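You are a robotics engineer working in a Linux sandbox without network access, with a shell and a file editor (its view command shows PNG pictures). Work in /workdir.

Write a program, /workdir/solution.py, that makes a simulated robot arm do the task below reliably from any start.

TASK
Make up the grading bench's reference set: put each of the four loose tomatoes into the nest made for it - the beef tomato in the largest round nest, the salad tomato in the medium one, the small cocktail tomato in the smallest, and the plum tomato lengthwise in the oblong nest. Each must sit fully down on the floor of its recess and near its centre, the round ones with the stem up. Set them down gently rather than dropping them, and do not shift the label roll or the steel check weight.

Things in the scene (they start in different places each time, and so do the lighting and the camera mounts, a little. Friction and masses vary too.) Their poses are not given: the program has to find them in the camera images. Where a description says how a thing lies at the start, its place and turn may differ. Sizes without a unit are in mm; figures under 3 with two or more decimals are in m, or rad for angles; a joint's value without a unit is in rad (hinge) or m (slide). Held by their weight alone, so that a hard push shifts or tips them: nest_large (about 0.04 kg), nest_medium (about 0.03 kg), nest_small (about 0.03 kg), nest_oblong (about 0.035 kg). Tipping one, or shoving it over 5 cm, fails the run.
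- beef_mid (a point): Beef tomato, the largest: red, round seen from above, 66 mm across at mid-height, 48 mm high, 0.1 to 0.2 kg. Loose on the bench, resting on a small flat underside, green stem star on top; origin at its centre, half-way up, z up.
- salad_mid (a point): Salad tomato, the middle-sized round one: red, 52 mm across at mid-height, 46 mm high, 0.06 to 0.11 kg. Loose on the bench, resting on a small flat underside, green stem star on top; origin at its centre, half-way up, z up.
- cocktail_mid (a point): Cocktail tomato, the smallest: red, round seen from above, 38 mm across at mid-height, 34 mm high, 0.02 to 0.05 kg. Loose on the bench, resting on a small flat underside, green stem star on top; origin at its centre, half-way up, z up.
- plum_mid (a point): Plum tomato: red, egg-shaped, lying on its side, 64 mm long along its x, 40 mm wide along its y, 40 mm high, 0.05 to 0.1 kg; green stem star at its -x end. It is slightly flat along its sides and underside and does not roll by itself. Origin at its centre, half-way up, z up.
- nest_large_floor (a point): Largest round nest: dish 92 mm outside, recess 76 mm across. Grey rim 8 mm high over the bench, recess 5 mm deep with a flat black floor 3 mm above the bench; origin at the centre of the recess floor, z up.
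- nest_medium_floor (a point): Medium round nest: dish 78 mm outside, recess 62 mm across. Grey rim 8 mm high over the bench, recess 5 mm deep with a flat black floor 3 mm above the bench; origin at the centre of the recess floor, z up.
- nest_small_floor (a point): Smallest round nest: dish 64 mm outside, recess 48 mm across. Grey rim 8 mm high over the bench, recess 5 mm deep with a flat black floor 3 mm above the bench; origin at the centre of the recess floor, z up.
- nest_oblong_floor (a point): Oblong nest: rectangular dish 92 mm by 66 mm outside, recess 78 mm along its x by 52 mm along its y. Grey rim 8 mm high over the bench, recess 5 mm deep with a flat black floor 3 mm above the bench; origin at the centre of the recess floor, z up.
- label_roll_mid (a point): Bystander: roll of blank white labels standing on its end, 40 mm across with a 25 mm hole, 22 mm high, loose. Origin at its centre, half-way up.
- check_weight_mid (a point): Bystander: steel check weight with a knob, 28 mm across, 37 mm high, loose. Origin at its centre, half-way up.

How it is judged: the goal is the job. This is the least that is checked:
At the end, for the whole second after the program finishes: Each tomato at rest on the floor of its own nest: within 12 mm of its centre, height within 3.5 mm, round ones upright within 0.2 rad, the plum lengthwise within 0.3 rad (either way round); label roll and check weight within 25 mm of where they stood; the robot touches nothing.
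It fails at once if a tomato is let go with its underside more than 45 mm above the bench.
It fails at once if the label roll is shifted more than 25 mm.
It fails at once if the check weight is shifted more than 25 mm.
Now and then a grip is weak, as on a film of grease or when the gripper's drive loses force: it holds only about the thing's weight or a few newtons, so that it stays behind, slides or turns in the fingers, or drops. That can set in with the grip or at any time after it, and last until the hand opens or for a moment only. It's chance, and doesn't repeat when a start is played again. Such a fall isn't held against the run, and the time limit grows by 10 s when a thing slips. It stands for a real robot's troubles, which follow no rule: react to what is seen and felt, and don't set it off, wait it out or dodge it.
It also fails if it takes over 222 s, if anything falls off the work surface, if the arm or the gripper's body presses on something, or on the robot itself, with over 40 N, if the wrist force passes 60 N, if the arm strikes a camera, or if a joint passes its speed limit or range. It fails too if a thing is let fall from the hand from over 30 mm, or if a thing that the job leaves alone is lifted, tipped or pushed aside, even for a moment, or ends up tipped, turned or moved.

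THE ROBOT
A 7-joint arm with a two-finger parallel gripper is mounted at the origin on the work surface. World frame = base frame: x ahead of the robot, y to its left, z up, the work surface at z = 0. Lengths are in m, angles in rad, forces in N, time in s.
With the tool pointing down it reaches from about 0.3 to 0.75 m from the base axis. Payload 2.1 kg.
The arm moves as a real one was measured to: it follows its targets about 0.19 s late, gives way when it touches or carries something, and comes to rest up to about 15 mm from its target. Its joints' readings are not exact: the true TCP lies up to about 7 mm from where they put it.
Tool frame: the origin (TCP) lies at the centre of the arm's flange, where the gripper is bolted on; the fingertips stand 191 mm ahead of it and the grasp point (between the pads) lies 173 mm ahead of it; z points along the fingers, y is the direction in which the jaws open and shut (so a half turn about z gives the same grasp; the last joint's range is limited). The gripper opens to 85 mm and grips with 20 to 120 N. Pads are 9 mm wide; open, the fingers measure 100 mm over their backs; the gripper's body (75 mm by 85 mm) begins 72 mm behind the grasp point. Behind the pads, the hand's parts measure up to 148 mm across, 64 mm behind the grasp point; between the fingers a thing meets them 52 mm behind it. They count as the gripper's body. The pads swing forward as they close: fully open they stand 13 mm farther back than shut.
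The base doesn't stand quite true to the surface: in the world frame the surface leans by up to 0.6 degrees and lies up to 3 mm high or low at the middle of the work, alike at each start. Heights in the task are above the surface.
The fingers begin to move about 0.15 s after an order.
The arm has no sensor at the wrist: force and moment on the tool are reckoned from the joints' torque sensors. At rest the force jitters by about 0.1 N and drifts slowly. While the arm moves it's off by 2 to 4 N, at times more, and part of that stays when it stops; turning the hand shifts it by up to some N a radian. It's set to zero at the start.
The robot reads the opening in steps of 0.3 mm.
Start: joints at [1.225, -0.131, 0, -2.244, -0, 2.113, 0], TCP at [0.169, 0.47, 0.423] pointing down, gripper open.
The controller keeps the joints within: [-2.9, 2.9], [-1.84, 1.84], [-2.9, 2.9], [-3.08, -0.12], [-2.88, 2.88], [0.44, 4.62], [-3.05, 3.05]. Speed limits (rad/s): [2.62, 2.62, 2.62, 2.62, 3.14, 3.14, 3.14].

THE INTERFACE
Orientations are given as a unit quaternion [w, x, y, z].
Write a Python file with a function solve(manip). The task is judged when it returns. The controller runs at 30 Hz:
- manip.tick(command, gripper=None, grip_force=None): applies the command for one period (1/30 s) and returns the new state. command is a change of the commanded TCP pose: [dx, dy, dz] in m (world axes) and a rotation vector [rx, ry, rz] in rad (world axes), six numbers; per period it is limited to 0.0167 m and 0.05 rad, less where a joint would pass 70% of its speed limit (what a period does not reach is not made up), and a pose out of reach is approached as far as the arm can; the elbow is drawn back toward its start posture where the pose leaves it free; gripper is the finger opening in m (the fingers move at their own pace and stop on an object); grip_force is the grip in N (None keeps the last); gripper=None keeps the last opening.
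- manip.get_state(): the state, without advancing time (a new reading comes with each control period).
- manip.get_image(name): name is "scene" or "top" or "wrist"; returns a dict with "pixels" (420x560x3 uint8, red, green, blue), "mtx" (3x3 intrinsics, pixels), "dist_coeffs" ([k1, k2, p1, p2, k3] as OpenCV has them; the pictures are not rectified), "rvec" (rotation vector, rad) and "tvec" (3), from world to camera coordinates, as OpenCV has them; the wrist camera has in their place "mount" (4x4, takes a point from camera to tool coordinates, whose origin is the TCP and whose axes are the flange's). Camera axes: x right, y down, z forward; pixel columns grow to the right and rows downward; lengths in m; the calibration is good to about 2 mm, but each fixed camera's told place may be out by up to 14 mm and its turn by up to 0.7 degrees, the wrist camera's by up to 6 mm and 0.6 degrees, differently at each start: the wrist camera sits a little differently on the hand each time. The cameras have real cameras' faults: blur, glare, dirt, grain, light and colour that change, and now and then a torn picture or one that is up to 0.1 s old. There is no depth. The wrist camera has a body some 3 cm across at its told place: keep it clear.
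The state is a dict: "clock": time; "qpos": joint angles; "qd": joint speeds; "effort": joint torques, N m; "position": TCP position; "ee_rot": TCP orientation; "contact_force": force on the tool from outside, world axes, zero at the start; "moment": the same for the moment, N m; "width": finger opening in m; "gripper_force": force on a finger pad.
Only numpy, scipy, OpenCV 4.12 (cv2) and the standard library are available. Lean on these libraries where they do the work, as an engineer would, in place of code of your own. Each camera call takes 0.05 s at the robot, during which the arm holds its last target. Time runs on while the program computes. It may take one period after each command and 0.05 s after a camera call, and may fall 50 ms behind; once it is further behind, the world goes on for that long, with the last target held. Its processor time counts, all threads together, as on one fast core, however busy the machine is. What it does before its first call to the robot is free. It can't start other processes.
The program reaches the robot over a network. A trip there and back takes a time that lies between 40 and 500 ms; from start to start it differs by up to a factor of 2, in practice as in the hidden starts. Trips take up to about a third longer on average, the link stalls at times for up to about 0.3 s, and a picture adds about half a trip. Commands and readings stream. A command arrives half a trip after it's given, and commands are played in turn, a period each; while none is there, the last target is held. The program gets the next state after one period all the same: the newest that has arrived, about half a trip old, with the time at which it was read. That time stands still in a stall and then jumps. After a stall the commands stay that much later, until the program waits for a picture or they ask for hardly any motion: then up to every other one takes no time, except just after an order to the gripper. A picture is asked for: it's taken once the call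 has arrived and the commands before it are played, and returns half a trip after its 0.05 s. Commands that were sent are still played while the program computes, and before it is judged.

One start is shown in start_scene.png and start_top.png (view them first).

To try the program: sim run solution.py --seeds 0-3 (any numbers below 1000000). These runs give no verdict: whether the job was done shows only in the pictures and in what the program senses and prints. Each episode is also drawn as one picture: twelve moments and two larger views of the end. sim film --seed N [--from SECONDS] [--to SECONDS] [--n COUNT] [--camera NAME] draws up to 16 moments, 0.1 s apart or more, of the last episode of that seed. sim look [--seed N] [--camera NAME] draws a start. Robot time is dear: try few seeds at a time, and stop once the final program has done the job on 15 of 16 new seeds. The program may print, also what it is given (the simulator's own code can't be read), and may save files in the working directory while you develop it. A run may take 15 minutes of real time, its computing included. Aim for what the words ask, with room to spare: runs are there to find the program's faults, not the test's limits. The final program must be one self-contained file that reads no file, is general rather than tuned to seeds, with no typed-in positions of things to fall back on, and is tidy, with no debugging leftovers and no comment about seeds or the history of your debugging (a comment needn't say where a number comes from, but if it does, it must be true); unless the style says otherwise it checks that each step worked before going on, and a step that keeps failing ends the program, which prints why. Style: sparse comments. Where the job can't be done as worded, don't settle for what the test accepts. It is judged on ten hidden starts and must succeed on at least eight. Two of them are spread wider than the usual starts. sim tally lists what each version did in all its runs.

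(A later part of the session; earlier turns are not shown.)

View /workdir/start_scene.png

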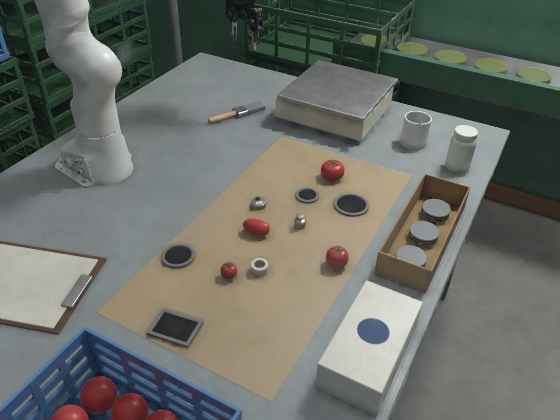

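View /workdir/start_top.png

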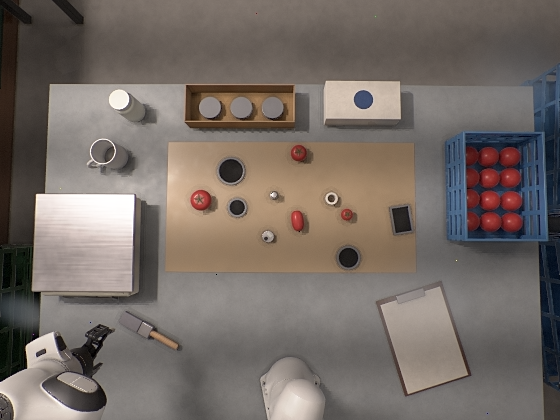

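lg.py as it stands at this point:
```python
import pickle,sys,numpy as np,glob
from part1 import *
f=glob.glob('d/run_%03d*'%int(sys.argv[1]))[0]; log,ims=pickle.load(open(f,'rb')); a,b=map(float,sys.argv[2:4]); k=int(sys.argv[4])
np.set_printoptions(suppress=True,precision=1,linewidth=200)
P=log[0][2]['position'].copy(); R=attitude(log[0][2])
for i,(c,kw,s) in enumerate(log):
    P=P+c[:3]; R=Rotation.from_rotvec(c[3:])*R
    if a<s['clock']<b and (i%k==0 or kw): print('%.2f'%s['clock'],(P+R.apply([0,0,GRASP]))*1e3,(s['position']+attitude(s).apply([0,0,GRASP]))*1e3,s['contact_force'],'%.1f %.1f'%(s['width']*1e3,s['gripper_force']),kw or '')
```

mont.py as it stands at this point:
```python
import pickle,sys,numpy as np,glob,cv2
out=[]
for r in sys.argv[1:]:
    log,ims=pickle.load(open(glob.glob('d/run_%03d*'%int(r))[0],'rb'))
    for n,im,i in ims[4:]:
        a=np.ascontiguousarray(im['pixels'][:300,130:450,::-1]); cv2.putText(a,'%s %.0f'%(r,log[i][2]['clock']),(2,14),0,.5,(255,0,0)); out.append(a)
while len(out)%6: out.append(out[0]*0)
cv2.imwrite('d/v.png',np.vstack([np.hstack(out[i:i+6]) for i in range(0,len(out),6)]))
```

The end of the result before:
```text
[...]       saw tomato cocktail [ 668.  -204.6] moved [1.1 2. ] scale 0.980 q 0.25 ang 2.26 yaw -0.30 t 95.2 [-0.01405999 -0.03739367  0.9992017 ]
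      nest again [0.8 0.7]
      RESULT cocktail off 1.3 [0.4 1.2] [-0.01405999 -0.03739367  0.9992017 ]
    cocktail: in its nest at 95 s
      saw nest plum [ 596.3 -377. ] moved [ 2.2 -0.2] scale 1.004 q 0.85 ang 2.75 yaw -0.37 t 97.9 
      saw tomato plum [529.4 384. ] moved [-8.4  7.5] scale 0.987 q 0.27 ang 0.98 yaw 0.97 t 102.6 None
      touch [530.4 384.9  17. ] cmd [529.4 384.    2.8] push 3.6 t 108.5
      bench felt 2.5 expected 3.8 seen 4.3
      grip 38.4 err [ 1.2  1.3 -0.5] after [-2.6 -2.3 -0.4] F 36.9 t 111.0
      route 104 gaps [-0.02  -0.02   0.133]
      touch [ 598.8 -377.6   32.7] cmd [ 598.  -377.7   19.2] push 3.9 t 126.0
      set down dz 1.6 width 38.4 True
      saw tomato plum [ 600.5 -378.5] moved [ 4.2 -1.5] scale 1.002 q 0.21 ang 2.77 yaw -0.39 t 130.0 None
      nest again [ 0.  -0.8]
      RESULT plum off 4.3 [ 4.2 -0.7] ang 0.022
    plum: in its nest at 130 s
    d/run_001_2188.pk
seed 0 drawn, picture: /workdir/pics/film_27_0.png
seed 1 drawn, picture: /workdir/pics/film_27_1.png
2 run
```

```bash
cd /workdir; python3 lg.py 1 43 54.5 5; echo; python3 lg.py 1 28.5 35 4; echo; python3 lg.py 2 83.5 87.5 3;  python3 mont.py 1 2
```

View /workdir/d/v.png

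```text
43.13 [658.3 154.1 106.5] [678.5 157.4 115.8] [-4.   0.7 -0.5] 82.0 0.0 
43.29 [638.5 151.7  92.4] [678.5 157.4 115.8] [-4.   0.8 -0.5] 82.0 0.0 
43.48 [624.6 150.1  82.5] [678.6 156.9 115.7] [-3.   0.9 -0.6] 74.2 0.0 
43.63 [622.2 149.9  80.8] [677.8 156.7 114.6] [-2.5  0.3 -0.6] 73.9 0.0 
43.81 [622.2 149.9  80.9] [670.6 156.2 105. ] [-0.2 -0.1  1.7] 73.9 0.0 
43.96 [622.1 149.9  81.1] [656.  154.6  90.5] [-2.4  0.4  0.7] 73.9 0.0 
44.14 [622.1 149.9  81.3] [637.2 151.6  76.3] [-2.9  0.8 -0.2] 73.9 0.0 
44.31 [621.1 150.4  81.4] [629.2 149.7  74.1] [-2.5  0.6 -1.8] 73.9 0.0 
44.45 [619.9 151.6  81.4] [628.1 149.1  76.4] [-3.2  0.9  0.1] 73.9 0.0 
44.64 [619.2 152.6  81.4] [628.  148.8  78.1] [-2.2 -0.  -1.9] 73.9 0.0 
44.78 [619.  153.2  81.4] [627.8 148.8  78. ] [-2.4  0.  -2.2] 73.9 0.0 
44.98 [618.8 153.6  81.4] [627.4 149.1  77.7] [-2.1 -0.7 -1.6] 73.9 0.0 
45.09 [618.5 153.8  81.4] [626.6 149.8  77.6] [-2.8 -0.5 -1.4] 73.9 0.0 
45.31 [618.6 153.7  81.4] [625.2 151.5  77.7] [-2.3 -0.2  0. ] 73.9 0.0 
45.48 [619.8 153.3  80.2] [624.7 152.2  77.8] [-1.5  0.2 -0.3] 73.9 0.0 
45.65 [621.9 153.5  72.6] [624.5 152.5  77.8] [-2.  -0.1 -0.5] 73.9 0.0 
45.73 [622.  153.4  64.3] [624.4 152.6  77.8] [-2.  -0.6 -0.4] 73.9 0.0 
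45.98 [622.1 153.2  55.9] [624.2 152.8  77.8] [-2.5 -0.3 -0.3] 73.9 0.0 
46.09 [622.3 152.8  47.6] [624.2 152.5  77.8] [-3.2  0.1 -0.6] 73.9 0.0 
46.27 [622.4 152.7  39.2] [624.2 151.7  77.1] [-3.3 -0.1  0.3] 73.9 0.0 
46.44 [622.8 152.9  31. ] [623.5 151.1  72.7] [-2.9  0.7  1.2] 73.9 0.0 
46.65 [625.2 153.6  25.5] [622.8 150.9  61.7] [-2.7 -0.3  0.3] 73.9 0.0 
46.80 [628.5 154.5  22.4] [622.7 150.7  53.5] [-1.9  0.2  0.7] 73.9 0.0 
46.97 [629.3 154.8  20.2] [622.6 150.4  44.9] [-3.1 -0.3  0.5] 73.9 0.0 
47.13 [629.6 155.1  18.2] [622.5 150.3  36.8] [-2.9  0.3  0.9] 73.9 0.0 
47.24 [630.1 155.3  16.2] [622.2 150.4  31.9] [-3.2  0.2 -0.7] 73.9 0.0 
47.48 [630.6 155.5  14.2] [622.4 150.7  25.1] [-3.5 -0.2  0.6] 73.9 0.0 
47.65 [630.5 155.5  12.2] [624.  151.1  23.4] [-2.6 -0.6  0.5] 73.9 0.0 
47.78 [628.6 155.1  10.1] [624.7 151.4  22.1] [-2.3  0.   1. ] 73.9 0.0 
47.98 [626.9 154.7   8. ] [625.1 151.8  19.7] [-1.7  1.1  1. ] 73.9 0.0 
48.14 [626.5 154.5   6. ] [625.5 152.   17.8] [-1.7  0.3  1.2] 73.9 0.0 
48.31 [626.3 154.5   4. ] [625.8 152.1  15.7] [-2.1  0.5  1.3] 73.9 0.0 
48.48 [626.1 154.4   2. ] [625.6 152.2  13.5] [-1.7  0.3  0.9] 73.9 0.0 
48.63 [626.  154.3   0. ] [625.6 152.2  12.4] [-4.5  0.2  5. ] 73.9 2.5 
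48.81 [625.5 154.2  -2. ] [625.6 152.2  12.4] [-4.1 -0.3  4.1] 73.9 1.6 
48.98 [625.1 154.   -4. ] [625.6 152.2  12.3] [-4.1 -0.3  4.7] 73.9 1.9 
49.14 [624.5 153.8  17.3] [625.5 152.2  12.3] [-4.1 -0.4  5.9] 73.9 2.4 
49.30 [617.1 151.9  26.4] [625.5 152.2  12.2] [-4.4 -0.4  6.9] 73.9 3.0 
49.42 [615.2 151.6  35.3] [625.5 152.2  12.2] [-4.6 -0.8  7.4] 73.9 3.4 
49.62 [614.8 151.7  39.4] [625.5 152.2  12.1] [-4.9 -1.   9.2] 73.9 4.1 
49.82 [614.8 151.7  39.5] [626.  152.1  13. ] [-2.3 -1.1  1.2] 73.9 0.0 
49.96 [614.7 151.7  39.5] [627.2 152.3  15.9] [-3.5 -0.3 -0.2] 73.9 0.0 
50.13 [614.7 151.7  39.4] [627.1 152.2  24.8] [-2.8 -0.4  0.6] 73.9 0.0 
50.27 [614.7 151.7  39.3] [627.3 152.3  32. ] [-2.5  1.   0.4] 73.9 0.0 
50.48 [619.6 153.1  32.2] [626.7 152.3  35.8] [-2.8  0.3  1.5] 73.9 0.0 
50.61 [621.3 153.4  28.1] [625.8 152.1  35.1] [-2.3 -0.7  2.3] 73.9 0.0 
50.82 [623.4 153.8  27.4] [625.2 152.   34.6] [-2.2 -0.7  1.9] 73.9 0.0 
50.98 [625.6 154.3  27.2] [624.5 151.9  34.1] [-2.2  0.2  2.1] 73.9 0.0 
51.14 [627.5 154.7  27.1] [623.2 151.6  32.6] [-2.   0.5  0.7] 73.9 0.0 
51.30 [627.8 154.7  26.8] [622.7 151.5  31.2] [-2.7  0.4  0.5] 73.9 0.0 
51.46 [628.1 154.7  26.5] [622.7 151.5  30.3] [-3.   1.  -0.1] 73.9 0.0 
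51.64 [628.1 154.7  26.4] [622.7 151.4  29.9] [-3.1  0.5 -0. ] 73.9 0.0 
51.80 [627.9 154.7  26.4] [623.  151.4  29.8] [-2.8  0.6  0.2] 73.9 0.0 
51.90 [627.9 154.7  26.3] [623.5 151.4  29.7] [-2.9  0.8  0.2] 73.9 0.0 {'gripper': 0.0, 'grip_force': 35}
51.96 [627.9 154.7  26.3] [623.7 151.5  29.6] [-3.1  0.8 -0. ] 73.9 0.0 
52.15 [627.8 154.7  26.3] [624.2 151.5  29.1] [-2.8  0.5  0.1] 73.9 0.0 
52.30 [627.8 154.7  26.3] [624.5 151.6  28.8] [-2.9 -0.1  0.1] 73.9 0.0 
52.48 [627.8 154.7  26.3] [624.9 151.6  28.7] [-3.1  0.3  0.1] 73.9 0.0 
52.59 [627.8 154.7  26.3] [625.  151.7  28.7] [-2.8  0.1  0.3] 64.2 0.0 
52.81 [627.8 154.7  26.3] [626.4 152.1  29.6] [-3.  -0.1 -0.8] 49.8 36.6 
52.95 [627.8 154.7  26.4] [626.3 152.1  29.1] [-3.6  0.6  0.7] 49.8 36.7 
53.12 [622.7 153.4  33.2] [626.3 152.1  29.1] [-3.6  0.6  0.7] 49.8 36.7 
53.30 [619.1 152.7  43.5] [626.3 152.1  29.1] [-3.6  0.7  0.8] 49.8 36.7 
53.48 [616.4 152.4  52.9] [626.3 152.1  29.1] [-3.7  0.7  0.8] 49.8 36.7 
53.65 [615.6 152.4  58.3] [626.3 152.1  29.1] [-3.8  0.7  0.5] 49.8 36.7 
53.80 [615.5 152.5  58.7] [626.3 152.1  29.4] [-3.8  0.4 -1.1] 49.8 36.6 
53.93 [615.5 152.5  58.7] [625.7 152.   32.4] [-3.1 -0.6 -1.2] 49.8 36.6 
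54.15 [615.5 152.5  58.5] [625.8 152.2  45. ] [-2.8  1.  -1.2] 49.8 36.6 
54.31 [615.4 152.5  58.5] [626.3 152.4  52.2] [-3.1  0.4 -1. ] 49.8 36.6 
54.45 [615.4 152.5  59. ] [626.4 152.5  53.4] [-3.2 -0.2 -1.2] 49.8 36.6 

28.62 [442.8 -26.9  60.1] [444.9 -60.1  50.1] [-3.9  0.5 -2.5] 63.4 40.1 
28.76 [442.7 -27.1  60.1] [443.8 -42.3  52. ] [-3.7  0.3 -1.9] 63.4 40.1 
28.92 [442.7 -27.3  60. ] [445.3 -27.7  53.2] [-3.2  2.2 -3. ] 63.4 40.1 
29.04 [446.5 -28.9  58.6] [445.5 -24.2  53.2] [-2.6  2.  -1.7] 63.4 40.1 
29.18 [449.3 -30.5  56.4] [445.5 -24.4  53.2] [-2.2  1.8 -2. ] 63.4 40.1 
29.28 [449.5 -31.2  56.2] [445.5 -24.8  53.2] [-2.8  1.8 -1.7] 63.4 40.1 
29.44 [449.3 -31.1  56.3] [445.4 -25.7  53.2] [-3.4  1.2 -2. ] 63.4 40.1 
29.56 [449.3 -30.4  56.4] [445.4 -26.1  53.2] [-2.9  1.6 -1.2] 63.4 40.1 
29.68 [449.4 -29.9  56.5] [445.4 -26.4  53.2] [-2.8  1.6 -1.3] 63.4 40.1 
29.83 [449.8 -29.5  56.5] [445.9 -27.7  53.5] [-3.6  0.8 -2. ] 63.4 40.1 
29.98 [449.9 -28.6  56.5] [447.4 -29.1  54.2] [-3.9  1.1 -1.8] 63.4 40.1 
30.08 [448.9 -27.5  56.9] [448.3 -29.7  54.3] [-4.4  0.3 -1.1] 63.4 40.1 
30.18 [447.8 -26.7  57.4] [448.7 -29.7  54.2] [-4.4  0.9 -1.4] 63.4 40.1 
30.38 [450.2 -26.5  53.7] [449.2 -29.   53.8] [-4.   1.6 -1.5] 63.4 40.1 
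30.43 [450.7 -26.7  48.7] [449.3 -28.8  53.8] [-3.4  2.  -1.8] 63.4 40.1 
30.65 [450.5 -26.8  43.4] [450.  -28.3  53.8] [-3.6  2.1 -1.9] 63.4 40.1 
30.77 [449.5 -26.9  39.9] [450.  -27.7  53.8] [-3.6  2.5 -2.1] 63.4 40.1 
30.91 [448.6 -27.2  37.6] [450.1 -26.9  53.8] [-2.9  1.5 -2. ] 63.4 40.1 
31.03 [448.2 -27.6  35.9] [450.  -26.4  53.6] [-3.1  0.9 -1.8] 63.4 40.1 
31.16 [448.2 -27.9  34.3] [449.7 -26.3  52.2] [-3.8  1.3 -1.8] 63.4 40.1 
31.30 [448.  -28.   32.8] [450.2 -26.5  48. ] [-3.7 -0.6 -1.4] 63.4 40.1 
31.45 [447.7 -28.   31.2] [449.7 -26.6  42.1] [-3.8  0.1 -1.4] 63.4 40.1 
31.52 [447.8 -27.9  29.7] [449.3 -26.6  39.9] [-4.1  0.2 -2.1] 63.4 40.1 
31.67 [448.8 -28.   28.2] [448.5 -26.8  36.4] [-4.4  1.3 -1.6] 63.4 40.1 
31.83 [450.5 -28.   26.7] [448.3 -27.2  34.5] [-4.6  1.2 -1.6] 63.4 40.1 
31.97 [451.8 -27.9  25.2] [448.3 -27.5  33.4] [-4.5  1.8 -1.6] 63.4 40.1 
32.09 [452.6 -27.9  23.6] [448.2 -27.6  32.1] [-4.4  1.1 -1.7] 63.4 40.1 
32.24 [453.3 -27.8  22. ] [448.  -27.5  30.4] [-3.9  0.4 -1.5] 63.4 40.1 
32.38 [453.8 -27.8  20.5] [447.9 -27.5  28.7] [-4.2  1.2 -1.3] 63.4 40.1 
32.45 [454.  -27.8  18.9] [447.8 -27.4  27.9] [-4.2  1.2 -0.5] 63.4 40.1 
32.61 [454.3 -27.7  17.2] [447.9 -27.4  26.3] [-5.6  0.6  2.1] 63.4 40.5 
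32.78 [454.3 -27.6  15.6] [448.4 -27.4  26.3] [-5.5  0.7  2. ] 63.4 40.5 
32.88 [454.2 -27.5  14. ] [448.7 -27.4  26.3] [-5.5  0.5  2.7] 63.4 40.6 
33.01 [454.1 -27.5  30.9] [449.5 -27.4  26.2] [-5.9  0.3  3.7] 63.4 40.7 {'gripper': 0.082}
33.04 [454.1 -27.5  30.9] [449.7 -27.4  26.2] [-6.1  0.4  3.9] 63.4 40.7 
33.18 [454.1 -27.5  30.9] [450.5 -27.5  25.9] [-6.3  0.6  5.7] 63.4 41.2 
33.29 [454.1 -27.5  30.9] [450.9 -27.5  25.7] [-6.2  0.4  5.7] 63.4 41.5 
33.38 [454.1 -27.5  30.9] [451.2 -27.5  25.3] [-6.  -0.1  5.5] 63.4 42.0 
33.55 [454.1 -27.5  30.9] [451.8 -27.5  24.1] [-6.2  0.5  5.5] 63.4 43.4 
33.71 [454.1 -27.5  30.9] [453.  -27.5  24.3] [-4.3  0.5 -0.7] 65.9 0.0 
33.83 [454.1 -27.5  30.9] [454.7 -27.4  25.2] [-4.3  1.1  0. ] 81.5 0.0 
33.97 [450.3 -27.3  36.2] [456.  -27.4  25.9] [-4.1  0.4 -0.5] 82.0 0.0 
34.12 [445.2 -26.8  48.9] [456.1 -27.5  26. ] [-3.9  0.4 -0.5] 82.0 0.0 
34.22 [442.5 -26.3  67.4] [456.1 -27.5  26. ] [-3.9  0.4 -0.5] 82.0 0.0 
34.33 [442.1 -26.4  87.1] [456.1 -27.5  26. ] [-4.   0.2 -0.3] 82.0 0.0 
34.52 [442.  -26.7 106.2] [456.1 -27.6  26. ] [-3.9  0.1 -0.4] 82.0 0.0 
34.63 [442.  -26.7 118.6] [454.  -27.5  28. ] [-3.2  1.   0.1] 82.0 0.0 
34.78 [442.  -26.7 121.5] [451.5 -27.7  39.1] [-3.1  0.5 -1.4] 82.0 0.0 
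34.91 [443.5 -26.7 120.7] [451.3 -28.2  54.9] [-3.   0.7 -0.1] 82.0 0.0 

83.51 [670.3 213.4  24.1] [669.1 209.9  26.4] [ 3.1 -2.   1.1] 85.1 0.0 
83.59 [670.3 213.4  24.1] [669.3 210.   26.3] [ 3.  -1.4  1.2] 85.1 0.0 
83.73 [670.3 213.4  24.1] [669.6 210.1  26. ] [ 2.8 -1.5  0.8] 85.1 0.0 
83.84 [670.3 213.4  24.1] [669.8 210.1  25.9] [ 3.1 -1.4  0.6] 83.7 0.0 
83.94 [670.3 213.4  24.1] [669.9 210.2  25.8] [ 2.9 -1.3  0.4] 69.2 0.0 
84.03 [670.3 213.4  24.1] [671.3 210.8  27.5] [ 3.5 -0.9 -0.1] 63.9 39.9 
84.12 [670.3 213.4  24.1] [671.  210.7  26.5] [-0.2 -2.1 13.3] 63.9 42.0 
84.22 [670.3 213.4  24.1] [671.2 210.8  26.6] [ 3.5 -1.4 -2. ] 64.2 34.4 
84.36 [670.3 213.4  24.1] [671.  210.7  26.1] [ 3.3 -1.5 -0.6] 65.1 3.5 
84.45 [670.3 213.4  24.1] [671.  210.7  26. ] [ 3.1 -1.4  0.1] 64.8 6.8 
84.57 [670.3 213.4  24.1] [671.  210.7  26. ] [ 2.9 -1.4  0.6] 64.8 9.3 
84.64 [670.1 213.3  24.4] [671.  210.7  26. ] [ 2.8 -1.4  0.6] 64.8 9.3 
84.73 [667.9 212.6  27.8] [671.  210.7  26. ] [ 2.8 -1.4  0.6] 64.8 9.3 
84.80 [665.4 211.9  34. ] [671.  210.7  26. ] [ 2.8 -1.4  0.6] 64.8 9.3 
84.94 [663.5 211.4  39.9] [671.  210.7  26. ] [ 2.8 -1.5  0.6] 64.8 9.3 
85.06 [661.6 210.9  45.5] [671.  210.7  26. ] [ 2.8 -1.6  0.6] 64.8 9.3 
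85.15 [660.9 210.8  50.7] [671.  210.7  26. ] [ 2.8 -1.5  0.6] 64.8 9.3 
85.25 [660.7 210.8  53.9] [671.  210.7  26. ] [ 2.8 -1.6  0.6] 64.8 9.3 
85.36 [660.7 210.9  54.8] [671.  210.7  26. ] [ 2.7 -1.5  0.4] 64.8 9.3 
85.44 [660.7 210.9  54.8] [671.  210.7  26.1] [ 2.9 -1.5 -0.4] 64.8 9.4 
85.53 [660.7 210.9  54.8] [671.1 210.7  26.4] [ 3.1 -1.8 -1.5] 64.8 9.4 
85.60 [660.7 210.9  54.8] [671.  210.7  27.4] [ 2.4 -1.4 -1.7] 64.8 9.2 
85.76 [660.6 210.9  54.7] [671.  210.7  33.1] [ 3.1 -2.6 -1.3] 64.8 9.3 
85.86 [660.6 210.9  54.7] [671.1 210.8  38.8] [ 2.4 -2.5 -2.2] 64.5 9.3 
85.95 [660.6 210.9  54.6] [671.3 210.9  44.2] [ 3.5 -1.7  0.6] 63.7 9.4 
86.05 [660.5 210.9  55.4] [672.5 211.2  50.6] [ 2.8 -2.7  2.5] 60.9 9.2 
86.15 [660.5 210.9  55.3] [674.6 211.8  58.4] [ 3.4 -2.2  9.2] 52.0 9.3 
86.25 [660.4 210.9  55.2] [676.1 212.6  67.3] [ 3.2 -2.3  3.5] 31.1 0.9 
86.37 [660.4 210.9  55.2] [675.6 212.7  68.8] [ 3.3 -2.2  4.2] 2.8 2.5 
86.42 [660.4 210.9  55.2] [675.4 212.7  68.6] [ 2.9 -2.4  6.8] 0.0 3.8 
86.52 [660.4 210.9  55.2] [675.3 212.7  68.6] [ 3.3 -2.2  7.4] -0.0 4.4 
86.62 [660.4 210.9  55.2] [675.4 212.7  68.6] [ 3.2 -2.3  7.1] -0.0 4.2 
86.75 [660.4 210.9  55.2] [675.4 212.7  68.6] [ 3.2 -2.3  7.2] -0.0 4.2 
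86.83 [660.4 210.9  55.2] [675.4 212.7  68.6] [ 3.1 -2.2  7.1] -0.0 4.2 
86.93 [660.5 210.9  55.8] [675.3 212.7  68.6] [ 3.1 -2.2  7.2] -0.0 4.2 
87.03 [660.9 211.1  60.3] [675.3 212.7  68.6] [ 3.1 -2.3  7.1] -0.0 4.2 
87.14 [662.1 211.6  70.6] [675.3 212.7  68.6] [ 3.1 -2.2  7.1] -0.0 4.2 
87.27 [664.  212.4  84.7] [675.4 212.7  68.6] [ 3.1 -2.3  7.1] -0.0 4.2 
87.36 [665.2 213.1  98.8] [675.4 212.7  68.6] [ 3.  -2.2  7. ] -0.0 4.2 
87.42 [665.4 213.3 109. ] [675.4 212.7  68.6] [ 3.1 -2.3  7. ] -0.0 4.2 
87.47 [665.4 213.5 113.3] [675.3 212.7  68.6] [ 3.  -2.3  7. ] -0.0 4.2
```

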